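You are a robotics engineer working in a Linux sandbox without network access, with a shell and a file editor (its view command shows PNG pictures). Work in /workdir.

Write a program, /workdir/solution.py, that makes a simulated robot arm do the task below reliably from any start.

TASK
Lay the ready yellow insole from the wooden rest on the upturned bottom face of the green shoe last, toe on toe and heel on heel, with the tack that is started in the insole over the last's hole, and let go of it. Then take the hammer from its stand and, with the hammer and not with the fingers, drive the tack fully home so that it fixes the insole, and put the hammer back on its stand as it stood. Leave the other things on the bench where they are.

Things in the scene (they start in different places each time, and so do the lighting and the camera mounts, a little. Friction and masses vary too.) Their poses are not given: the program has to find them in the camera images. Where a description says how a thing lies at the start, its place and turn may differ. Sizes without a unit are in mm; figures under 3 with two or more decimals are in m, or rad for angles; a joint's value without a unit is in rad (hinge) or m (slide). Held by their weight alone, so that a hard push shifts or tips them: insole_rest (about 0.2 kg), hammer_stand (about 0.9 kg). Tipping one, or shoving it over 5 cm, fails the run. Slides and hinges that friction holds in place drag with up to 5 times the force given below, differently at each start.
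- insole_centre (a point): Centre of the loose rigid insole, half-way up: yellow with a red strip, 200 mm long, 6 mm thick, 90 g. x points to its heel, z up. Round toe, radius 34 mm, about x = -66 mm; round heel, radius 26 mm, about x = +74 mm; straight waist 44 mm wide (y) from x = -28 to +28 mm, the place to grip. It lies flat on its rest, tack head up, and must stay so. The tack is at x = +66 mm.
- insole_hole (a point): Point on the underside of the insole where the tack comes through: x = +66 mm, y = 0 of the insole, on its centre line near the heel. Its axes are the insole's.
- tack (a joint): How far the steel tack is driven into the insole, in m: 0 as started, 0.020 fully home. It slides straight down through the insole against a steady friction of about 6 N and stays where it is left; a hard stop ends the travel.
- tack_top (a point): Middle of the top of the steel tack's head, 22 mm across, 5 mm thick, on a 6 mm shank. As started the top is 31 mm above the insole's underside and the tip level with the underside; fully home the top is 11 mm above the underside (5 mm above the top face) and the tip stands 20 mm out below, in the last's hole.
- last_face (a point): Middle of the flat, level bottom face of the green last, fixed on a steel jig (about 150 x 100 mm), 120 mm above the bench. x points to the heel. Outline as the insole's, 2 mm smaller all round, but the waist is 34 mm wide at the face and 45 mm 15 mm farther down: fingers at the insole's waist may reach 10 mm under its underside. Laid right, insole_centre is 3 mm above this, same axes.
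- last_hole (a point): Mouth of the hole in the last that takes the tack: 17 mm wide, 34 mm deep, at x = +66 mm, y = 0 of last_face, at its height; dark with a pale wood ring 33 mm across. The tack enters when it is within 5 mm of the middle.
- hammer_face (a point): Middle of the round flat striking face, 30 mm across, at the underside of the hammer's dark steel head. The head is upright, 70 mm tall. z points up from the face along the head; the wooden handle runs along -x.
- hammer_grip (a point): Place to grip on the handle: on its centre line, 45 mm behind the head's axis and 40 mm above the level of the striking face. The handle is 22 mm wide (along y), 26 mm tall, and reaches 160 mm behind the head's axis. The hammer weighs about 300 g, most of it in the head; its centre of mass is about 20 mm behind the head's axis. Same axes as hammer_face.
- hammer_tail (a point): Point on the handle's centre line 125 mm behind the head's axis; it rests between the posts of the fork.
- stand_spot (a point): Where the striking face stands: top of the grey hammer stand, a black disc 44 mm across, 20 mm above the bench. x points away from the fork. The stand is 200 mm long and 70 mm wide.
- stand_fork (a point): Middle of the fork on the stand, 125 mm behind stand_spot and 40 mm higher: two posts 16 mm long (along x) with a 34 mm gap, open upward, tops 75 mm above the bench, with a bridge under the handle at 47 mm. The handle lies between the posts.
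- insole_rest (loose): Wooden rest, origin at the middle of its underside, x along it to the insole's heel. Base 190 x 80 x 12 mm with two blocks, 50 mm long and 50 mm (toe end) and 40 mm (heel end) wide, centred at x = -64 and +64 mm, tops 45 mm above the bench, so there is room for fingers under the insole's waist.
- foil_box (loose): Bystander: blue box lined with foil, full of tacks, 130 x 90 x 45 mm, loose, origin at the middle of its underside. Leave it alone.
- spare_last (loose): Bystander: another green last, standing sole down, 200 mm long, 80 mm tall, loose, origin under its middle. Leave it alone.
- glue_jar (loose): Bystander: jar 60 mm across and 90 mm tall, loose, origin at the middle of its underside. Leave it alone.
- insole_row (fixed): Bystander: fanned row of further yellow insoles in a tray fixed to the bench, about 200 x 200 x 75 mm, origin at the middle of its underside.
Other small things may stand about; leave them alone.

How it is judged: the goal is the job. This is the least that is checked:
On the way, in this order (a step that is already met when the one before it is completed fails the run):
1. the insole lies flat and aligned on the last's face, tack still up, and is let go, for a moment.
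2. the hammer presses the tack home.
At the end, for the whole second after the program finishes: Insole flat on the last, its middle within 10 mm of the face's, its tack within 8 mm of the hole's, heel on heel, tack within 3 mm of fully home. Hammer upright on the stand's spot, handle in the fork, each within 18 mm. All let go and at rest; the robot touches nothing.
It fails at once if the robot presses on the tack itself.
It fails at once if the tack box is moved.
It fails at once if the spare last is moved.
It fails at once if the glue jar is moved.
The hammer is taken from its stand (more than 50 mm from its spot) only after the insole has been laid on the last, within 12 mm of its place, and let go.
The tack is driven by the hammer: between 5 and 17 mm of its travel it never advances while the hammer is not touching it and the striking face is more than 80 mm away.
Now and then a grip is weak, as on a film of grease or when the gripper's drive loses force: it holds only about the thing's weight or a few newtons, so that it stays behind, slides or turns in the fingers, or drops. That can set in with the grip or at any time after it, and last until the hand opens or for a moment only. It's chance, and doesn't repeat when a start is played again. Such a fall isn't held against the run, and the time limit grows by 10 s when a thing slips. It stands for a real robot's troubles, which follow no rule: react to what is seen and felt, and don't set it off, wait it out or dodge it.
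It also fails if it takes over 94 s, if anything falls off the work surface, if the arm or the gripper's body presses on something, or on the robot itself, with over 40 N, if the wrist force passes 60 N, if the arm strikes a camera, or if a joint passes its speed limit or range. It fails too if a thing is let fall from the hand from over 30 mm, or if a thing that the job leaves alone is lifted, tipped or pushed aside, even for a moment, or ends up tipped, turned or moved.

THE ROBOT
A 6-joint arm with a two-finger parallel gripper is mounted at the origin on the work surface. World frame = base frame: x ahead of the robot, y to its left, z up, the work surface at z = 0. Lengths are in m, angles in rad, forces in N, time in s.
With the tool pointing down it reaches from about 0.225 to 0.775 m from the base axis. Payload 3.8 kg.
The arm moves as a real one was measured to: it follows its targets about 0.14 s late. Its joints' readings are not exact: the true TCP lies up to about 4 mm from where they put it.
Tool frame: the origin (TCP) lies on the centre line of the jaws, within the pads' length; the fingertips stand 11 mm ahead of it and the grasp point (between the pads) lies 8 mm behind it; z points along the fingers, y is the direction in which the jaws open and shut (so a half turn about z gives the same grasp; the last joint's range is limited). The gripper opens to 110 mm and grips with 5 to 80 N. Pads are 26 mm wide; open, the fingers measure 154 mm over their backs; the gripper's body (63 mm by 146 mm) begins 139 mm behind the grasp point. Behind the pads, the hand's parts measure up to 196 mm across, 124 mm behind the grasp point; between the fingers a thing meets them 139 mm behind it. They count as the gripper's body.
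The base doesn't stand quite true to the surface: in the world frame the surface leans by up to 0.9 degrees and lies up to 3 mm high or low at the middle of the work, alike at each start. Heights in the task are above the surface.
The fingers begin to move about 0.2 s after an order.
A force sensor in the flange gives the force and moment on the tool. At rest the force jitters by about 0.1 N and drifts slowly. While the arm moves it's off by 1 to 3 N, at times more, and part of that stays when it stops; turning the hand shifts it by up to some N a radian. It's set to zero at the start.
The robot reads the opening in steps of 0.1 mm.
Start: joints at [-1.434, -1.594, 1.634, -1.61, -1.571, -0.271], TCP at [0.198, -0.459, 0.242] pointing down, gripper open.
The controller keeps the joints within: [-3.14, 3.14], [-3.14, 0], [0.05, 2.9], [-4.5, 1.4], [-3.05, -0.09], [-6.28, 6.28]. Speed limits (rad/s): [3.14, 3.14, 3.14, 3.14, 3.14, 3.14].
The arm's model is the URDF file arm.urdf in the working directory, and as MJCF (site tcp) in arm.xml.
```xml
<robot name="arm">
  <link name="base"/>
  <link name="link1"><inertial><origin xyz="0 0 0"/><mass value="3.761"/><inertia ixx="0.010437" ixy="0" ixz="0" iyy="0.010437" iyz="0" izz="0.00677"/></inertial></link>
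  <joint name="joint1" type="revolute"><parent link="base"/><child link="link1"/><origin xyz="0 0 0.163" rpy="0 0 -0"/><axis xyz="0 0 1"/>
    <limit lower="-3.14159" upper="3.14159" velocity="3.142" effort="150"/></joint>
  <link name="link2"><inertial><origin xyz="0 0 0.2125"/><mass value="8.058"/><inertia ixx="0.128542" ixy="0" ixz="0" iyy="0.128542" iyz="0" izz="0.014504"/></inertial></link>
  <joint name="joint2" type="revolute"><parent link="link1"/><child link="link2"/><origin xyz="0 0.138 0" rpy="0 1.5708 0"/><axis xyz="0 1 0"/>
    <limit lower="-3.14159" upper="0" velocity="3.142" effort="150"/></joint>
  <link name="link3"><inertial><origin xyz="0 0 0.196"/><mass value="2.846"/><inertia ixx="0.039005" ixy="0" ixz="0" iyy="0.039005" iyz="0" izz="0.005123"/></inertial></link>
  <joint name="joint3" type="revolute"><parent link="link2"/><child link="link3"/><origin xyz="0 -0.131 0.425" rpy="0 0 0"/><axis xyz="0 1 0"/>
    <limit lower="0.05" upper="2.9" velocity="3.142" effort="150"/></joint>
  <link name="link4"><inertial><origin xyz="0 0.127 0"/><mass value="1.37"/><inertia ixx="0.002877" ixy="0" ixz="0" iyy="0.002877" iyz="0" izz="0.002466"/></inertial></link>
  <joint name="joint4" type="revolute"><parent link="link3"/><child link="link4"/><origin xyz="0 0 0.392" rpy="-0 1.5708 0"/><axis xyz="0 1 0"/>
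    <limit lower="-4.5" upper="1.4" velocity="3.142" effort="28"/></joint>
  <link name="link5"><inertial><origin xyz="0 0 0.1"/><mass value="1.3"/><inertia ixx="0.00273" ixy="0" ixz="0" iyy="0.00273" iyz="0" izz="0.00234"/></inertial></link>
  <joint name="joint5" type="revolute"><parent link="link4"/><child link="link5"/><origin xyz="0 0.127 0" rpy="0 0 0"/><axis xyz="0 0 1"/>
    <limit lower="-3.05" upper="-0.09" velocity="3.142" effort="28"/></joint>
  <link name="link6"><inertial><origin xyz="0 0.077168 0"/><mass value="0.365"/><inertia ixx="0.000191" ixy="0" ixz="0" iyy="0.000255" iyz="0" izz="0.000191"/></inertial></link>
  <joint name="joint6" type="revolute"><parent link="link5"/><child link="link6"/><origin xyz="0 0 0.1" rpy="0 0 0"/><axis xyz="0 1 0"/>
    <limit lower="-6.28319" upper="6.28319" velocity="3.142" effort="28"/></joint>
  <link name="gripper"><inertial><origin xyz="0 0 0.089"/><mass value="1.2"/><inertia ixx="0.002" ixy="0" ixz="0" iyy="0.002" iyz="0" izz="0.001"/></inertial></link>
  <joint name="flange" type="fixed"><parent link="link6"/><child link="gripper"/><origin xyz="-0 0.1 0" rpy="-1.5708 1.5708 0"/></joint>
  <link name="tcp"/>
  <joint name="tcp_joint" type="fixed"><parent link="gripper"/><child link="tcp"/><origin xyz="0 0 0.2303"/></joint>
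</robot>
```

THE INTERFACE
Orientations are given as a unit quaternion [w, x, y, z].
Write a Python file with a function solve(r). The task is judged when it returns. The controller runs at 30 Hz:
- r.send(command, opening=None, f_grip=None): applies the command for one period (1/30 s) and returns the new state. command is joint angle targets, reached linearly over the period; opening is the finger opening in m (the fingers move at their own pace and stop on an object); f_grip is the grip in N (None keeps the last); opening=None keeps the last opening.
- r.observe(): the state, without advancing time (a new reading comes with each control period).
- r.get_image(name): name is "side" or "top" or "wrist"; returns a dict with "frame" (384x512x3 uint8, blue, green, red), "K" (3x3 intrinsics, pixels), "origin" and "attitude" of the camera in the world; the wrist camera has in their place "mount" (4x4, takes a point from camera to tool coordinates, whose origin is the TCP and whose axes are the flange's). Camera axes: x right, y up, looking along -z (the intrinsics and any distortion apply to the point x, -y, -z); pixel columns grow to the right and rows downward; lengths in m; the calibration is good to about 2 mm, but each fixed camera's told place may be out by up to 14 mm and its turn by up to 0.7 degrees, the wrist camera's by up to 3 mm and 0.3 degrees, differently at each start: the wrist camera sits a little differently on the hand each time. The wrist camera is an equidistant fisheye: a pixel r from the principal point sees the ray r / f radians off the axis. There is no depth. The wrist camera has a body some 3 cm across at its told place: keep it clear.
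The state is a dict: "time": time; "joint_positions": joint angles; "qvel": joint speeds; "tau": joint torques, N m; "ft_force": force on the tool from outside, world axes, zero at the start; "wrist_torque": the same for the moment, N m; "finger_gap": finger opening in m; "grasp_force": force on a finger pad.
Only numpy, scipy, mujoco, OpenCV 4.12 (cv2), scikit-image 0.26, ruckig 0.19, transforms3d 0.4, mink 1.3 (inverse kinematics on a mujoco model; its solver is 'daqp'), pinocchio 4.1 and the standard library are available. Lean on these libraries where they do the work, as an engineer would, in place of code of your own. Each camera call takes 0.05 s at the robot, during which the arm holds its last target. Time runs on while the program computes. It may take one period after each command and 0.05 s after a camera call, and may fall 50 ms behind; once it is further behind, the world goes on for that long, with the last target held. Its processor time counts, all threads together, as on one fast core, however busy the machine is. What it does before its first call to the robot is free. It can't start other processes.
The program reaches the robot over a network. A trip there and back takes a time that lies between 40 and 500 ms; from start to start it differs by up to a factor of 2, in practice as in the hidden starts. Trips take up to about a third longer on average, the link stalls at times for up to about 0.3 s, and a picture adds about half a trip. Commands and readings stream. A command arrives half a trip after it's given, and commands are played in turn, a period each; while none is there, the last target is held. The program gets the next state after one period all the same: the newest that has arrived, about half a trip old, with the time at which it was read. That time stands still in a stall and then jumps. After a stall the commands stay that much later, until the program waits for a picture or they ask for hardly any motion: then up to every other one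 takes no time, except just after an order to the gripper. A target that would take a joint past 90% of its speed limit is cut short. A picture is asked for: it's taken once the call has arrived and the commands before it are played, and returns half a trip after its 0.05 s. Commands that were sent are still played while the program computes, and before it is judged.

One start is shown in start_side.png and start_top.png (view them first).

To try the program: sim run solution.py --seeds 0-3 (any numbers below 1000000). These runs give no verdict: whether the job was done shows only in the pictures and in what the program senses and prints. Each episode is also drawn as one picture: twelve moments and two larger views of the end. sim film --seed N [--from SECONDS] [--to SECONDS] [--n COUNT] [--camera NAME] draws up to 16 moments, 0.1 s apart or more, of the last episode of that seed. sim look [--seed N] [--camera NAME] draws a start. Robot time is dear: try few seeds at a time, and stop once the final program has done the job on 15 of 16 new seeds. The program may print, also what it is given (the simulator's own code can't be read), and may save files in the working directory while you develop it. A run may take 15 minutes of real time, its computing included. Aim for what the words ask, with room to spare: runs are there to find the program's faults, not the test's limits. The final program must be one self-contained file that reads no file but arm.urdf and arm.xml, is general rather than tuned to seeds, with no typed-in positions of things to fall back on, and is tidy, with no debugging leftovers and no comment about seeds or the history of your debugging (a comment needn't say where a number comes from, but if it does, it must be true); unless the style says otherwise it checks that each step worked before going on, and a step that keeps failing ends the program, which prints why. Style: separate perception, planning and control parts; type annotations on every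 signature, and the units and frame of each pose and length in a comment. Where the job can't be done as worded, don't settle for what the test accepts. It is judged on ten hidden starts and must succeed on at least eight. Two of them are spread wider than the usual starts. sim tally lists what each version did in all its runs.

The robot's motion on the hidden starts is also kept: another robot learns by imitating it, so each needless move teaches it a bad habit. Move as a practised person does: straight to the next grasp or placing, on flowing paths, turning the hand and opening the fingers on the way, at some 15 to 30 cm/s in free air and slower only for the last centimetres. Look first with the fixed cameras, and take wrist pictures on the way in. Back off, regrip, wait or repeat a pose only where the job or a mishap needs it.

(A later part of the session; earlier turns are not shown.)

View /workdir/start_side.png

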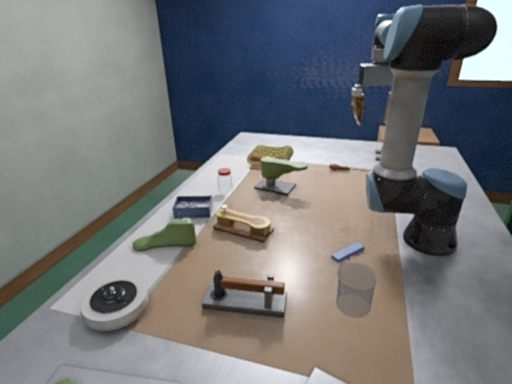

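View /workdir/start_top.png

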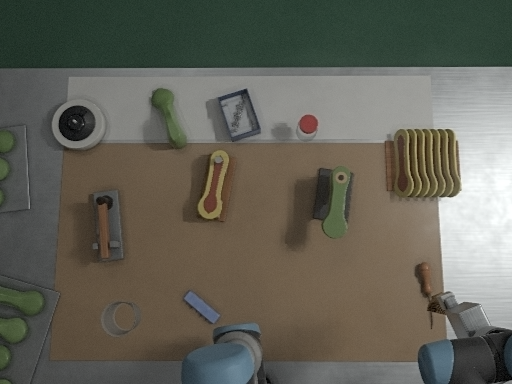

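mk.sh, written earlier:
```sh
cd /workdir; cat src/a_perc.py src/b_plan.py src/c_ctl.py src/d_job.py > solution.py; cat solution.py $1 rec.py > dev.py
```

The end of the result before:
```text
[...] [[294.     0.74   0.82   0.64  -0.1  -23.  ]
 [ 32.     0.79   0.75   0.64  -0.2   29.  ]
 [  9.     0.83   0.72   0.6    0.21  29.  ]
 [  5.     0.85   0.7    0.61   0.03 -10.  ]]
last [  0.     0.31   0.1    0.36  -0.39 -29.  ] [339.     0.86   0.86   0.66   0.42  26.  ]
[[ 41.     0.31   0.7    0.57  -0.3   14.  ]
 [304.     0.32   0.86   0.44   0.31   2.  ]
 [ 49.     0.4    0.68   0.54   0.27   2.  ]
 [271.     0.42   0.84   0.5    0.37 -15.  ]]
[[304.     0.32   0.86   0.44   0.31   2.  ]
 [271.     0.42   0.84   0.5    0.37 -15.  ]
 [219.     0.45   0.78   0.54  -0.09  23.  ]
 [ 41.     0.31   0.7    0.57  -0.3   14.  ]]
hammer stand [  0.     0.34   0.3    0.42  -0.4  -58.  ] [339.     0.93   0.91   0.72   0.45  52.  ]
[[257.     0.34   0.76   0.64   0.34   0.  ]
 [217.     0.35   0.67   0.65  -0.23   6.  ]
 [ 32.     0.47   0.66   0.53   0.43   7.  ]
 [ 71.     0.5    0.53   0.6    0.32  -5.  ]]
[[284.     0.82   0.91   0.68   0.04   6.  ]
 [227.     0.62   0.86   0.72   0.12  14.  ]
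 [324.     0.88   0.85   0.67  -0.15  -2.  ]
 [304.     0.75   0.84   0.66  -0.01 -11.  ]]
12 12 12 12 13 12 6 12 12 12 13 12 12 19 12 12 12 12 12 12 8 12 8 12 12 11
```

```bash
cd /workdir && sh mk.sh; wc -l solution.py; cat solution.py | head -620
```

```bash
cd /workdir && cat t16.py; cat an.py; ls; sim tally | tail -30
```

```text
1097 solution.py
"""Lay the insole on the last, press its tack home with the hammer, put the hammer back.

Units are m, rad, N and s unless a comment says mm or px. A pose is a 4x4 matrix that
takes points from a thing's frame to the world (= robot base) frame unless a comment
names another. The "hand" frame is the tool frame turned half round about y: origin at
the TCP, z up when the fingers point down, x towards the wrist camera.

Parts: geometry helpers, perception, planning, control, and the job that uses them.
"""
from __future__ import annotations

import math
from collections import deque
from dataclasses import dataclass
from typing import Any, Iterator, Sequence

import cv2
import mink
import mujoco
import numpy as np
import ruckig
from numpy.linalg import inv
from scipy.optimize import least_squares
from scipy.spatial.transform import Rotation

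Array = np.ndarray
cv2.setNumThreads(1)

# Sizes from the task, m.
REST_HEIGHT, LAST_HEIGHT, STAND_HEIGHT = 0.045, 0.120, 0.020  # over the bench
INSOLE_WAIST, HANDLE_WIDTH = 0.044, 0.022
TACK_X = 0.066  # along the insole and along the last
TACK_UP, TACK_HOME = 0.031, 0.011  # the tack's top over the insole's underside
GRASP_POINT = 0.008  # over the TCP, hand frame


class StepFailed(Exception):
    """A step cannot be completed; the message says why."""


# ======================================================================================
# Geometry helpers
# ======================================================================================

def pose(x: float = 0.0, y: float = 0.0, z: float = 0.0, yaw: float = 0.0) -> Array:
    """A level pose: position in m, turn about z in rad."""
    c, s = math.cos(yaw), math.sin(yaw)
    return np.array([[c, -s, 0, x], [s, c, 0, y], [0, 0, 1, z], [0, 0, 0, 1.0]])


def twist(step: Sequence[float]) -> Array:
    """The pose made of a shift (m) and a rotation vector (rad), six numbers in all."""
    out = pose(*step[:3])
    out[:3, :3] = cv2.Rodrigues(np.array(step[3:], float))[0]
    return out


def apply(frame: Array, points: Array) -> Array:
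    """Points (..., 3) in m, taken from `frame` to its parent."""
    return points @ frame[:3, :3].T + frame[:3, 3]


def yaw_of(frame: Array) -> float:
    """Heading of a pose in rad, read from its y axis so that pitch does not affect it."""
    return math.atan2(-frame[0, 1], frame[1, 1])


def tilt_of(frame: Array) -> float:
    """Angle in rad between a pose's z axis and the vertical."""
    return math.acos(min(1.0, frame[2, 2]))


def offset(frame: Array, reference: Array, x: float = 0.0) -> float:
    """Level distance in m between the points `x` m along the axes of two poses."""
    return float(np.linalg.norm(((frame - reference) @ [x, 0, 0, 1])[:2]))


def levelled(frame: Array) -> Array:
    """The same pose without roll and pitch."""
    return pose(*frame[:3, 3], yaw_of(frame))


def squared_up(frame: Array) -> Array:
    """A measured pose, levelled if its tilt is small enough to be measuring noise."""
    return levelled(frame) if tilt_of(frame) < 0.05 else frame


def turned_in_hand(turn: float) -> Array:
    """A turn (rad) about the line through the pads' middles, in the hand frame."""
    return pose(z=GRASP_POINT) @ twist((0, 0, 0, 0, turn, 0)) @ pose(z=-GRASP_POINT)


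def ramp(value: Array, zero: float, one: float) -> Array:
    """0 at `zero`, 1 at `one`, linear between and constant beyond."""
    return np.clip((value - zero) / (one - zero), 0, 1)


# ======================================================================================
# Perception: pictures
# ======================================================================================

class View:
    """One picture with its camera model and maps of the materials in it."""

    def __init__(self, picture: dict[str, Any], camera: Array, fisheye: bool) -> None:
        self.camera = camera  # pose of the camera: x right, y up, looking along -z
        self.fisheye = fisheye
        intrinsics = np.asarray(picture["K"])
        self.focal, self.centre = intrinsics[[0, 1], [0, 1]], intrinsics[:2, 2]  # px
        self.colour = cv2.GaussianBlur(picture["frame"].astype(np.float32), (0, 0), 0.7)
        self.clear = np.ones(self.colour.shape[:2], np.float32)  # 0 where the hand hides
        # Ratios between the colour channels hardly change with light and shadow.
        blue, green, red = cv2.split(np.log(self.colour + 4))
        strength, hue = cv2.cartToPolar(red - green, green - blue, angleInDegrees=True)
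        hue[hue > 270] -= 360
        tinted = ramp(strength, 0.08, 0.18)
        self.maps = {
            "red": tinted * ramp(hue, 48, 32) * ramp(hue, -40, -20),
            "yellow": tinted * ramp(hue, 54, 68) * ramp(hue, 104, 92),
            "green": tinted * ramp(hue, 80, 104) * ramp(hue, 165, 145),
            "grey": ramp(strength, 0.24, 0.06),
            "warm": 4 * (red - green),
            "dark": -green,
        }
        # Ratios smear into dark surroundings, so most contours are told by differences.
        blue, green, red = cv2.split(self.colour / (0.4 * np.median(self.colour[::8, ::8]) + 1))
        self.contour_maps = {
            "yellow": np.minimum(red, green) - blue,
            "red": 1.5 * (red - green) - 0.5 * (green - blue),
            "warm": 2 * (red - green),
            "green": green - red,
            "steel": blue - red,
            "grey": self.maps["grey"],
            "wood": self.maps["warm"],
            "dark": -green,
        }

    def project(self, points: Array) -> Array:
        """Pixels (..., 2) of world points (..., 3) in m."""
        local = (points - self.camera[:3, 3]) @ self.camera[:3, :3]
        flat, depth = local[..., :2] * [1, -1], -local[..., 2:]
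        if self.fisheye:
            radius = np.linalg.norm(flat, axis=-1, keepdims=True) + 1e-9
            return flat * np.arctan2(radius, depth) / radius * self.focal + self.centre
        return flat / depth * self.focal + self.centre

    def to_plane(self, pixels: Array, height: float) -> Array:
        """World points (n, 3) in m where the rays of pixels (n, 2) reach z = height."""
        flat = (pixels - self.centre) / self.focal
        if self.fisheye:
            angle = np.linalg.norm(flat, axis=1, keepdims=True) + 1e-9
            flat = flat * np.tan(angle) / angle
        rays = np.c_[flat * [1, -1], -np.ones(len(flat))] @ self.camera[:3, :3].T
        return self.camera[:3, 3] + rays * (height - self.camera[2, 3]) / rays[:, 2:]

    def hide(self, corners: Array) -> None:
        """Ignore what lies behind the convex body with these world corners (n, 3), m."""
        spokes = np.linspace(corners[:, None], corners[None], 4).reshape(-1, 3)
        hull = cv2.convexHull(np.round(self.project(spokes)).astype(np.int32))
        cv2.fillConvexPoly(self.clear, hull, 0.0)


def sample(image: Array, pixels: Array) -> Array:
    """Values of an image at pixels (n, m, 2); 0 outside it."""
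    return cv2.remap(image, pixels.astype(np.float32), None, cv2.INTER_LINEAR)


def fixed_view(picture: dict[str, Any]) -> View:
    """The view of a camera that is fixed in the world."""
    camera = pose(*picture["origin"])
    camera[:3, :3] = Rotation.from_quat(np.roll(picture["attitude"], -1)).as_matrix()
    return View(picture, camera, fisheye=False)


HAND_TO_TOOL = np.diag([-1.0, 1.0, -1.0, 1.0])  # its own inverse


def wrist_view(picture: dict[str, Any], hand: Array, gap: float) -> View:
    """The wrist camera's view for a hand pose and finger gap (m), with the hand hidden."""
    view = View(picture, hand @ HAND_TO_TOOL @ picture["mount"], fisheye=True)
    # Cross-section of a finger: (distance out from its pad, height over the TCP), mm.
    section = [(-1, -12), (3, -12), (31, 75), (31, 135), (-1, 135)]
    for side in (-1, 1):
        finger = [(x, side * (500 * gap + out), up) for x in (-15, 15) for out, up in section]
        view.hide(apply(hand, np.array(finger) / 1000))
    view.clear[int(0.89 * len(view.clear)):] = 0  # the gripper's body
    return view


# ======================================================================================
# Perception: what the things look like (literals in mm, in each thing's own frame)
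# ======================================================================================

@dataclass(frozen=True)
class Cue:
    """A map reads higher at the points `inside` than at `outside` ((n, 3) each, m)."""
    name: str
    inside: Array
    outside: Array


@dataclass(frozen=True)
class Edge:
    """A contour across which a map falls, going outwards."""
    name: str
    points: Array  # (layers, n, 3) m; of the layers, the one outermost in the picture shows
    normals: Array  # (n, 3), outwards
    error: float = 0.5  # px


@dataclass(frozen=True)
class Model:
    """Cues to find a thing roughly, and edges to measure its pose."""
    name: str
    cues: tuple[Cue, ...]
    edges: tuple[Edge, ...]


def spots(z: float, *places: tuple[float, float]) -> Array:
    """Points in m from (x, y) places at height z in mm, mirrored about y = 0."""
    return np.unique([(x, s * y, z) for x, y in places for s in (-1, 1)], axis=0) / 1000


def arc(x: float, radius: float, start: float = 0, stop: float = 180) -> list[tuple[float, float]]:
    """Corners (x, y) in mm along a circle about (x, 0), between two angles in degrees."""
    return [(x + radius * math.cos(a), radius * math.sin(a))
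            for a in np.radians(np.linspace(start, stop, 13))]


def edge(name: str, corners: Sequence[tuple[float, float]],
         layers: Sequence[tuple[float, float]], error: float = 0.5, step: float = 4.0) -> Edge:
    """A mirrored contour from its y > 0 half, given anticlockwise, sampled every `step` mm.

    Each layer is (height, widening) in mm.
    """
    line = np.array(corners, float)
    run = np.r_[0, np.cumsum(np.linalg.norm(np.diff(line, axis=0), axis=1))]
    count = max(2, round(run[-1] / step))
    along = (np.arange(count) + 0.5) * run[-1] / count
    before, flat, after = (np.stack([np.interp(along + d, run, c) for c in line.T], 1)
                           for d in (-1, 0, 1))
    normals = (after - before)[:, ::-1] * [1, -1]
    normals /= np.linalg.norm(normals, axis=1, keepdims=True)
    flat, normals = (np.vstack([a, a * [1, -1]]) for a in (flat, normals))
    points = [np.c_[flat + grow * normals, np.full(len(flat), z)] for z, grow in layers]
    return Edge(name, np.array(points) / 1000, np.c_[normals, np.zeros(len(flat))], error)


# Frame: middle of the underside, x to the heel.
INSOLE_BORDER = spots(6, (-66, 27), (-85, 19), (-94, 0), (-20, 17), (20, 17), (74, 20), (94, 0))
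INSOLE_STRIP = spots(6, (-70, 0), (-58, 10), (-25, 0), (0, 0), (25, 0))
INSOLE = Model("insole", (
    Cue("red", INSOLE_STRIP, INSOLE_BORDER),
    Cue("yellow", INSOLE_BORDER, spots(6, (-66, 46), (0, 32), (0, 45), (0, 58), (74, 38),
                                       (-110, 0), (110, 0))),
    Cue("grey", spots(25, (66, 0), (66, 4)), INSOLE_BORDER),
), (
    edge("yellow", [(100, 0), (100, 2), (97.2, 12.2), (90.3, 20.5), (80, 25.4), (74, 26),
                    (60, 25.2), (46, 23.3), (32, 22), (-25, 22), (-38.7, 24.7), (-52, 30.5),
                    (-66, 34), (-80.3, 31), (-90.3, 24), (-97.5, 13.5), (-100, 3), (-100, 0)],
         [(6, 0), (0, 0)]),
    edge("red", [(83.5, 1.2), (77.5, 8.3)], [(6, 0)], step=2),
    edge("red", [(44, 11.4), (28, 9.7), (-21, 9.7), (-33, 11.3), (-45, 16.8), (-57.8, 20),
                 (-69.8, 17.2), (-77.8, 11.5), (-86.2, 0)], [(6, 0)]),
))

# Frame: middle of the top of the head, x pointing away from the camera. The far side of the
# rim is left out: it merges with the edge of the red strip.
TACK = Model("tack", (), (edge("steel", arc(0, 10.6, 60, 180), [(0, 0)], step=1.5),))

# Frame: last_face.
LAST_FACE = spots(0, (-66, 24), (-85, 15), (-92, 0), (-40, 10), (-10, 10), (20, 10), (40, 10),
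                  (91, 0))
LAST_RING = spots(0, (54, 0), (58, 9), (66, 12), (74, 9), (78, 0))
LAST = Model("last", (
    Cue("green", LAST_FACE, spots(0, (-66, 46), (-110, 0), (0, 40), (66, 44), (110, 0))),
    Cue("green", spots(0, (44, 0), (50, 14), (66, 21), (82, 14), (88, 0)), LAST_RING),
    Cue("dark", spots(0, (66, 0), (66, 3)), LAST_RING),
    Cue("grey", spots(-110, (-24, 42), (-4, 42)), spots(-110, (-50, 50), (-14, 66))),
), (
    edge("dark", arc(66, 8), [(0, 0)], step=2),
    edge("warm", arc(66, 16.5), [(0, 0)], step=2),
    edge("green", arc(74, 24, 0, 45), [(0, 0)], error=0.8, step=3),
    edge("green", arc(-66, 32, 130, 180), [(0, 0), (-15, 1)], error=0.8, step=2),
    edge("green", [(28, 17), (-28, 17)], [(0, 0), (-15, 5.5)], error=1.5),
))

# Frame: hammer_face.
HANDLE_TOP = spots(53, *[(x, 4) for x in (-30, -55, -80, -105, -130, -152)])
HAMMER = Model("hammer", (
    Cue("warm", HANDLE_TOP, spots(53, (-30, 17), (-55, 17), (-80, 17), (-105, 17), (-150, 17))),
    Cue("dark", spots(45, (0, 0), (0, 5), (5, 0)), HANDLE_TOP),
), (
    edge("wood", [(-26, 11), (-155, 11)], [(51, 0), (29, 0)], error=0.7, step=7),
    edge("wood", [(-159.5, 8), (-159.5, 0)], [(52, 0), (28, 0)], error=0.9, step=1.5),
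    edge("warm", [(-13.5, 0), (-13, 3.5), (-11.5, 7)], [(53, 0)], error=1.0, step=1),
))

# Frame: stand_spot. The cues are those of the stand with the hammer on it.
STAND_TOP = spots(0, (28, 0), (22, 26), (-30, 28), (-60, 28), (-90, 28), (-152, 28))
STAND = Model("hammer stand", HAMMER.cues + (
    Cue("grey", STAND_TOP, spots(0, (50, 0), (20, 50), (-40, 50), (-100, 50), (-150, 50))),
), (
    edge("dark", arc(0, 22, 0, 110), [(0, 0)], step=2),
    edge("grey", [(34.3, 0), (34.3, 32)], [(0, 0), (-20, 0)]),
    edge("grey", [(32, 34.3), (-105, 34.3)], [(0, 0), (-20, 0)]),
    edge("grey", [(-164.3, 29), (-164.3, 19)], [(0, 0), (-20, 0), (55, -32)], step=1),
))


# ======================================================================================
# Perception: finding and measuring
# ======================================================================================

@dataclass(frozen=True)
class Sighting:
    """A pose and how well the picture bears it out, from 0 to 1."""
    pose: Array
    quality: float


def match(view: View, cues: Sequence[Cue], poses: Array) -> Array:
    """How well the picture shows all cues, from 0 to 1, for each of the poses (n, 4, 4)."""
    score = np.ones(len(poses))
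    for cue in cues:
        local = np.vstack([cue.inside, cue.outside])
        points = local @ poses[:, :3, :3].transpose(0, 2, 1) + poses[:, None, :3, 3]
        values = sample(view.maps[cue.name], view.project(points))
        count = len(cue.inside)
        contrast = values[:, :count].mean(1) - values[:, count:].mean(1)
        score *= np.tanh(2 * np.maximum(contrast, 0.02))
    return score


def level_poses(places: Array, height: float) -> Array:
    """Poses (n, 4, 4) at z = height (m) from rows of x (m), y (m) and yaw (rad)."""
    poses = np.tile(pose(z=height), (len(places), 1, 1))
    cos, sin = np.cos(places[:, 2]), np.sin(places[:, 2])
    poses[:, :2, :2] = np.stack([cos, -sin, sin, cos], 1).reshape(-1, 2, 2)
    poses[:, :2, 3] = places[:, :2]
    return poses


def search_near(view: View, model: Model, guess: Array, reach: float, turn: float) -> Sighting:
    """The best level pose within `reach` (m) and `turn` (rad) of a guess, at its height."""
    grid = np.stack(np.meshgrid(*[np.linspace(-1, 1, n) for n in (13, 13, 5)]), -1).reshape(-1, 3)
    best = np.array([guess[0, 3], guess[1, 3], yaw_of(guess)])
    for span in ((reach, reach, turn), (reach / 4, reach / 4, turn / 2)):
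        places = best + grid * span
        scores = match(view, model.cues, level_poses(places, guess[2, 3]))
        best = places[scores >= 0.98 * scores.max()].mean(0)
    return Sighting(pose(best[0], best[1], guess[2, 3], best[2]), float(scores.max()))


def search(view: View, model: Model, height: float) -> list[Sighting]:
    """The likeliest level poses at z = height (m) anywhere in the arm's reach, best first."""
    cue = model.cues[0]
    anchor = cue.inside.mean(0)  # m, the thing's frame
    marks = view.maps[cue.name]
    stands_out = marks - cv2.blur(marks, (41, 41) if view.fisheye else (21, 21)) > 0.2
    stride = 4 if view.fisheye else 2  # px
    rows, columns = np.nonzero((stands_out * view.clear)[::stride, ::stride])
    seeds = view.to_plane(float(stride) * np.c_[columns, rows], height + anchor[2])[:, :2]
    distance = np.linalg.norm(seeds, axis=1)
    seeds = seeds[(distance > 0.22) & (distance < 0.80)]
    if not len(seeds):
        return [Sighting(pose(), 0.0)]
    seeds = seeds[::1 + len(seeds) // 900]
    yaws = np.tile(np.radians(np.arange(0, 360, 12)), len(seeds))
    places = np.c_[np.repeat(seeds, 30, 0) - anchor[0] * np.c_[np.cos(yaws), np.sin(yaws)], yaws]
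    places = places[np.argsort(-match(view, [cue], level_poses(places, height)))[:4000]]
    scores = match(view, model.cues, level_poses(places, height))
    finalists = []
    for _ in range(4):
        x, y, yaw = places[scores.argmax()]
        finalists.append(search_near(view, model, pose(x, y, height, yaw), 0.012, 0.12))
        scores[np.hypot(places[:, 0] - x, places[:, 1] - y) < 0.025] = 0
    return sorted(finalists, key=lambda seen: -seen.quality)


def trace(view: View, contour: Edge, guess: Array, reach: float) -> tuple[Array, int]:
    """Look for a contour within `reach` px of where a pose puts it.

    Returns one row for each point found - its place in the thing's frame (3, m), the
    pixel found (2), the picture's normal there (2), its error (px) - and the number of
    points that were in plain view.
    """
    layers = view.project(apply(guess, contour.points))
    along = np.cross([0, 0, 1], contour.normals)
    tangents = view.project(apply(guess, contour.points[0] + 1e-3 * along)) - layers[0]
    normals = tangents[:, ::-1] * [-1, 1] / np.linalg.norm(tangents, axis=1, keepdims=True)
    rows = np.arange(len(normals))
    outermost = (layers * normals).sum(-1).argmax(0)
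    pixels, points = layers[outermost, rows], contour.points[outermost, rows]

    offsets = np.arange(-reach - 2, reach + 2.1, 0.5)  # px
    probes = pixels[:, None] + offsets[:, None] * normals[:, None]
    level, colour = sample(view.contour_maps[contour.name], probes), sample(view.colour, probes)
    clear = sample(view.clear, probes) > 0.99
    fall = (level[:, :-8] - level[:, 8:]) * (clear[:, :-8] & clear[:, 8:])
    change = np.linalg.norm(colour[:, 3:-5] - colour[:, 5:-3], axis=-1)
    offsets = offsets[4:-4]
    # The map says which edge is meant; the full colour, being sharper, says where it is.
    rough = (fall * (1 - 0.4 * (offsets / reach) ** 2)).argmax(1)
    near = np.abs(offsets - offsets[rough, None]) <= 1.5
    peak = (change * fall * near).argmax(1)
    weight = change ** 2 * (np.abs(offsets - offsets[peak, None]) <= 1.0) + 1e-9
    found = pixels + ((weight @ offsets) / weight.sum(1))[:, None] * normals
    visible = clear[:, len(offsets) // 2:len(offsets) // 2 + 9].all(1)
    keep = visible & (fall[rows, rough] > 0.12)
    table = np.c_[points, found, normals, np.full(len(rows), contour.error)]
    return table[keep], int(visible.sum())


def measure(view: View, model: Model, guess: Array, spread: Sequence[float],
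            reaches: Sequence[float] = (7, 4, 2.5), by_edge: bool = False) -> Sighting:
    """Fit a model's edges to the picture, in rounds that look `reaches` px to either side.

    `spread` is how far the pose may be from the guess: along (m) and about (rad) its axes.
    The quality is the share of edge points that fit; `by_edge` weighs all edges alike.
    """
    step = np.zeros(6)
    for reach in reaches:
        traces = [trace(view, contour, guess @ twist(step), reach) for contour in model.edges]
        table = np.vstack([rows for rows, _ in traces])
        if len(table) < 10:
            return Sighting(guess, 0.0)

        def misfit(trial: Array) -> Array:
            off = view.project(apply(guess @ twist(trial), table[:, :3])) - table[:, 3:5]
            across = (off * table[:, 5:7]).sum(1) / table[:, 7]
            # Stray edge points count for little; the prior always counts in full.
            return np.r_[across / np.sqrt(1 + (across / (1.5 * reach)) ** 2), trial / spread]

        fit = least_squares(misfit, step, x_scale=spread, max_nfev=8, ftol=1e-3)
        step = fit.x
    fitting = np.split(np.abs(fit.fun[:-6]) < 2, np.cumsum([len(rows) for rows, _ in traces])[:-1])
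    hits, counts = np.array([f.sum() for f in fitting]), np.array([n for _, n in traces])
    quality = np.mean(hits / np.maximum(counts, 1)) if by_edge else hits.sum() / counts.sum()
    return Sighting(guess @ twist(step), float(quality))


# How far a pose may be from its guess, as `measure` takes it.
LYING_LEVEL = (0.02, 0.02, 0.008, 0.004, 0.004, 0.1)
LYING_ANYHOW = (0.02, 0.02, 0.025, 0.15, 0.15, 0.1)
BETWEEN_PADS = (0.01, 0.005, 0.005, 0.01, 0.1, 0.02)
BARELY_MOVED = (0.003, 0.003, 0.001, 0.002, 0.002, 0.02)
SAME_HEIGHT = (0.006, 0.005, 1e-4, 1e-3, 1e-3, 0.05)
FALL_RANGE = 0.25  # m, how far from the hand a dropped insole is looked for
CONVINCING = 0.6  # share of a model's edge points that must fit


def locate(view: View, model: Model, guess: Array) -> Sighting:
    """Measure a thing that lies level within some 35 mm of a guess."""
    return measure(view, model, search_near(view, model, guess, 0.036, 0.12).pose, LYING_LEVEL)


def locate_fallen_insole(view: View, lost_at: Array) -> Sighting:
    """Find the insole near the pose where it was lost: on the bench, on something or aslant.

    The insoles in the tray are told from it by their steep tilt and their lack of a tack.
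    """
    best = Sighting(pose(), 0.0)
    for height in (0.0, REST_HEIGHT, 0.085, LAST_HEIGHT):
        for rough in search(view, INSOLE, height)[:2]:
            fine = measure(view, INSOLE, rough.pose, LYING_ANYHOW, (9, 7, 4, 2.5))
            likeness = match(view, INSOLE.cues, fine.pose[None])[0]
            quality = fine.quality * min(1.0, likeness / 0.7)
            plausible = (-0.015 < fine.pose[2, 3] < LAST_HEIGHT + 0.025
                         and tilt_of(fine.pose) < 0.6 and offset(fine.pose, lost_at) < FALL_RANGE)
            if plausible and quality > best.quality:
                best = Sighting(fine.pose, quality)
            if best.quality > 0.93:
                return best
    return best


def locate_hammer(view: View, stand: Array) -> Sighting:
    """Measure the hammer where it stands on the stand, on the spot or shifted along it."""
    best = Sighting(stand, 0.0)
    for x in (0, -0.012, 0.012, -0.024, 0.024, -0.036):
        seen = measure(view, HAMMER, stand @ pose(x), SAME_HEIGHT, by_edge=True)
        quality = seen.quality * min(1.0, match(view, HAMMER.cues, seen.pose[None])[0] / 0.5)
        if quality > best.quality + 0.05:
            best = Sighting(levelled(seen.pose), quality)
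        if best.quality > 0.85:
            break
    return best


def tack_rise(view: View, insole: Array) -> float:
    """Height in m of the tack's top over the insole's underside, from a slanting view."""
    away = [TACK_X, 0] - (inv(insole) @ view.camera)[:2, 3]
    guess = insole @ pose(TACK_X, 0, (TACK_UP + TACK_HOME) / 2, math.atan2(away[1], away[0]))
    seen = measure(view, TACK, guess, (1e-5, 1e-5, 0.02, 1e-3, 1e-3, 1e-3))
    return float((inv(insole) @ seen.pose)[2, 3]) if seen.quality > CONVINCING else math.inf


# ======================================================================================
# Planning
# ======================================================================================

PERIOD = 1 / 30  # s
CRUISE = 0.28  # m/s
TURN_LEVER = 0.2  # m of path that one rad of turning counts for


def to_waypoint(hand: Array) -> Array:
    """A pose as (x, y, z) in m and (yaw, pitch, roll) in rad."""
    return np.r_[hand[:3, 3], Rotation.from_matrix(hand[:3, :3]).as_euler("ZYX")]


def from_waypoint(waypoint: Array) -> Array:
    """The inverse of `to_waypoint`."""
    hand = pose(*waypoint[:3])
    hand[:3, :3] = Rotation.from_euler("ZYX", waypoint[3:]).as_matrix()
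    return hand


def raised(hand: Array, lift: float) -> Array:
    """A pose moved straight up by `lift` m."""
    return pose(z=lift) @ hand


def at_least(hand: Array, height: float) -> Array:
    """A pose moved straight up to z = height (m) if it is lower."""
    return raised(hand, max(0.0, height - hand[2, 3]))


def over_to(start: Array, goal: Array, height: float) -> tuple[Array, Array, Array]:
    """Hand poses that lead from `start` to `goal`, crossing at z = height (m) or above."""
    if np.linalg.norm(start[:2, 3] - goal[:2, 3]) < 0.04:
        height = goal[2, 3]
    return at_least(start, height), at_least(goal, height), goal


def beside(thing: Array, towards: Array, along: float, across: float, up: float) -> Array:
    """A pose offset (m) in a thing's frame, across to the side where `towards` is."""
    return thing @ pose(along, math.copysign(across, (inv(thing) @ towards)[1, 3]), up)


def block(frame: Array, x: tuple[float, float], half_width: float, top: float) -> Array:
    """World points (n, 3) in m on a box's top and down its sides; sizes in mm in `frame`."""
    grid = np.meshgrid(np.linspace(*x, 21), np.linspace(-half_width, half_width, 7),
                       [top, top - 20])
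    return apply(frame, np.stack(grid, -1).reshape(-1, 3) / 1000)


def clearance(hand: Array, opening: float, obstacles: Array) -> float:
    """Least distance in m from obstacle points (n, 3) to a hand that comes straight down."""
    points = np.vstack([apply(inv(raised(hand, z)), obstacles) for z in np.arange(0, 0.13, 0.01)])
    heights = [-0.011, 0.070, 0.075, 0.125, 0.131]  # m over the TCP: fingers, carriers, body
    depth = np.interp(points[:, 2], heights, [0.013, 0.015, 0.025, 0.025, 0.032])
    width = opening / 2 + np.interp(points[:, 2], heights, [0.004, 0.025, 0.043, 0.043, 0.043])
    return float(np.max([np.abs(points[:, 0]) - depth, np.abs(points[:, 1]) - width,
                         heights[0] - points[:, 2]], axis=0).min(initial=1.0))


def clear_hold(insole: Array, opening: float, obstacles: Array) -> Array:
    """A hand pose on the insole's waist that keeps off obstacles, leaning back if it must."""
    hands = []
    for lean in (0.0, 0.2, 0.35, 0.5):  # rad
        height = 0.011 * math.cos(lean) + 0.013 * math.sin(lean) - 0.004  # m, tips 4 mm under
        hands += [insole @ twist((x, 0, height, 0, -lean, 0))
                  for x in (0.0, -0.008, 0.008, -0.016, 0.016)]
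    room = [min(clearance(hand, opening, obstacles), 0.008) for hand in hands]  # m
    if max(room) < 0:
        raise StepFailed("the insole fell where the hand has no room to take it")
    return hands[int(np.argmax(room))]


def is_laid(insole: Array, last: Array) -> bool:
    """Whether the insole lies flat on the last, with the tack well within the hole."""
    return (offset(insole, last, TACK_X) < 0.003 and offset(insole, last) < 0.005
            and abs(insole[2, 3] - last[2, 3]) < 0.008 and tilt_of(insole) < 0.05)


def is_racked(hammer: Array, stand: Array) -> bool:
    """Whether the hammer stands on the spot with its handle in the fork."""
    return offset(hammer, stand) < 0.010 and offset(hammer, stand, -0.125) < 0.012


class Motion:
    """A jerk-limited run through hand poses, along straight lines with rounded corners."""

    def __init__(self, hands: Sequence[Array], rounding: float) -> None:
        """`rounding` (m) is how far from a corner the path begins to bend."""
        scale = np.r_[1, 1, 1, [TURN_LEVER] * 3]
        knots = [to_waypoint(hands[0])]
        for hand in hands[1:]:
            if np.linalg.norm((to_waypoint(hand) - knots[-1]) * scale) > 1e-4:
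                knots.append(to_waypoint(hand))
        points = [knots[0]]
        t = np.linspace(0, 1, 40)[:, None]
        for index in range(1, len(knots) - 1):
            ends = []
            for other in (index - 1, index + 1):
                leg = knots[other] - knots[index]
                share = 0.9 if other in (0, len(knots) - 1) else 0.5
                ends.append(knots[index] + leg * min(share, rounding / np.linalg.norm(leg * scale)))
            corner = knots[index]
            points.extend((1 - t) ** 2 * ends[0] + 2 * t * (1 - t) * corner + t ** 2 * ends[1])
        self.points = np.array(points + [knots[-1]])
        self.run = np.r_[0, np.cumsum(np.linalg.norm(np.diff(self.points, axis=0) * scale, axis=1))]
        self.request = ruckig.InputParameter(1)
        self.request.target_position = [self.run[-1]]
        self.request.max_velocity = [CRUISE]
        self.request.max_acceleration, self.request.max_jerk = [0.7], [4.0]  # m/s^2, m/s^3

    def brake(self) -> None:
        """Come to rest along the path as soon as the limits allow."""
        self.request.control_interface = ruckig.ControlInterface.Velocity
        self.request.max_acceleration, self.request.max_jerk = [1.5], [15.0]

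    def __iter__(self) -> Iterator[Array]:
        """One hand pose for each control period."""
        timer, output = ruckig.Ruckig(1, PERIOD), ruckig.OutputParameter(1)
        result = ruckig.Result.Working
        while result == ruckig.Result.Working:
            result = timer.update(self.request, output)
```

```text
exec(open('an.py').read())
import glob
d=pickle.load(open(sorted(glob.glob('data/cap*'))[0],'rb'))['top'];R={}
for s in list(range(72))+list(range(200,340)):
    d['frame']=cv2.imread(f'looks/top_{s}.png');v=fixed_view(d);P=[]
    for m,z in((INSOLE,.045),(LAST,.12),(STAND,.02)):
        F=search(v,m,z);r=F[0];y=yaw_of(r.pose)
        alt=max([f.quality for f in F if offset(f.pose,r.pose)>.03 or abs(math.remainder(yaw_of(f.pose)-y,6.283))>.5]+[0])
        R.setdefault(m.name,[]).append((s,round(r.quality,2),round(alt/r.quality,2),*r.pose[:2,3].round(2),round(np.degrees(y))));P.append(r.pose)
    R.setdefault('gap',[]).append((round(clearance(P[2]@pose(-.03,0,.031),.054,np.vstack([block(P[1],(-98,-35),34,6),block(P[1],(-35,100),27,6)]))*1e3),round(clearance(P[0]@pose(0,0,.0055),.072,np.vstack([block(P[1],(-98,-35),34,0),block(P[1],(-35,100),27,0)]))*1e3),s))
g=R.pop('gap');print(sorted(g)[:6],sorted(g,key=lambda t:t[1])[:6])
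for k,a in R.items():
    a=np.array(a);np.set_printoptions(suppress=True);print(k,a.min(0),a.max(0));print(a[np.argsort(a[:,1])[:4]]);print(a[np.argsort(-a[:,2])[:4]])
for f in sorted(glob.glob('data/run_*')):
    log,_=load(int(f[9:-4]));F=[l[3]['ft_force'][2] for l in log if l[3]['grasp_force']>70 and l[3]['ft_force'][2]>1]
    if F: print(round(np.median(F)+3),end=' ')
__name__='builtins';exec(open('t2.py').read())
import sys
def load(tag): return pickle.load(open(f'data/run_{tag}.pkl','rb'))
def plot(tag,t0=0,t1=99,fn='v.png'):
    log,imgs=load(tag);L=[l for l in log if t0<=l[3]['time']<=t1]
    t=np.array([l[3]['time'] for l in L]);W=1900
    zc=np.array([fk(l[0])[2,3] for l in L])*1e3;z=np.array([fk(l[3]['joint_positions'])[2,3] for l in L])*1e3
    F=np.array([l[3]['ft_force'] for l in L]);Tq=np.array([l[3]['wrist_torque'] for l in L])
    P=[('z',[zc,z]),('F',F.T),('Tq',Tq.T),('gap,gf',[np.array([l[3]['finger_gap']*1e3 for l in L]),np.array([l[3]['grasp_force'] for l in L])])]
    out=[]
    for n,ys in P:
        im=np.full((280,W,3),255,np.uint8);lo,hi=np.min(ys),np.max(ys)+1e-6
        for s in np.arange(np.ceil(t[0]),t[-1]):
            x=int((s-t[0])/(t[-1]-t[0])*W);cv2.line(im,(x,0),(x,280),(220,220,220));cv2.putText(im,'%d'%s,(x,275),0,.4,(0,0,0))
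        for v in np.linspace(lo,hi,6):
            y=int(260-(v-lo)/(hi-lo)*245);cv2.line(im,(0,y),(W,y),(220,220,220));cv2.putText(im,'%.1f'%v,(0,y),0,.45,(0,0,0))
        for y,c in zip(ys,[(0,0,255),(0,160,0),(255,0,0)]):
            cv2.polylines(im,[np.c_[(t-t[0])/(t[-1]-t[0])*W,260-(y-lo)/(hi-lo)*245].astype(np.int32)],False,c,1,cv2.LINE_AA)
        cv2.putText(im,n,(60,15),0,.6,(0,0,0));out.append(im)
    cv2.imwrite(fn,np.vstack(out))
def sheet(tag,fn='v2.png',names=('wrist','side','top')):
    w=[cv2.putText(i[1]['frame'].copy(),'%.1f'%i[3]['time'],(5,20),0,.6,(0,255,255),2) for i in load(tag)[1] if i[0] in names][1:]
    w+=[w[0]*0]*(-len(w)%4);cv2.imwrite(fn,np.vstack([np.hstack(w[i:i+4]) for i in range(0,len(w),4)]))
def dump(tag,t0,t1,k=1):
    for l in load(tag)[0][::k]:
        s=l[3]
        if t0<=s['time']<=t1: print('%.2f cmd %.2f z %.2f'%(s['time'],fk(l[0])[2,3]*1e3,fk(s['joint_positions'])[2,3]*1e3),s['ft_force'].round(1),s['wrist_torque'].round(2),'gap %.1f gf %.1f'%(s['finger_gap']*1e3,s['grasp_force']),l[1])
an.py
arm.urdf
arm.xml
cap.py
col.py
core.py
data
dev.py
hook.py
looks
m_side0.png
m_side1.png
m_top0.png
m_top1.png
mk.sh
pics
rec.py
rect.py
sh.py
solution.py
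src
start_side.png
start_top.png
sv.py
t1.py
t10.py
t11.py
t12.py
t13.py
t14.py
t15.py
t16.py
t2.py
t3.py
t4.py
t5.py
t6.py
t7.py
t8.py
t9.py
v.png
v2.png
v3.png
v4.png
vtop.png
version 1, cap.py: 2 runs, on seeds 0-1; peak wrist force 0 N, highest fall 0 mm, largest shift of a thing to be left alone 0 mm
version 2, dev.py: 2 runs, on seeds 0,22; peak wrist force 2 N, highest fall 0 mm, largest shift of a thing to be left alone 0 mm
version 3, dev.py: 2 runs, on seeds 1-2; peak wrist force 44 N, highest fall 0 mm, largest shift of a thing to be left alone 0 mm
version 4, dev.py: 6 runs, on seeds 3-4,8,12,41,60; peak wrist force 48 N, highest fall 5 mm, largest shift of a thing to be left alone 0 mm
version 5, dev.py: 4 runs, on seeds 5,7-9; peak wrist force 42 N, highest fall 0 mm, largest shift of a thing to be left alone 0 mm
version 6, dev.py: 6 runs, on seeds 8-11,13-14; peak wrist force 22 N, highest fall 0 mm, largest shift of a thing to be left alone 0 mm
version 7, dev.py: 5 runs, on seeds 9-11,13-14; peak wrist force 71 N, highest fall 156 mm, largest shift of a thing to be left alone 0 mm
version 8, dev.py: 4 runs, on seeds 9-11,14; peak wrist force 71 N, highest fall 139 mm, largest shift of a thing to be left alone 0 mm
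version 9, dev.py: 3 runs, on seeds 8,10,13; peak wrist force 39 N, highest fall 140 mm, largest shift of a thing to be left alone 0 mm
version 10, dev.py: 1 runs, on seeds 10; peak wrist force 22 N, highest fall 118 mm, largest shift of a thing to be left alone 0 mm
The program as it stands hasn't run.
```

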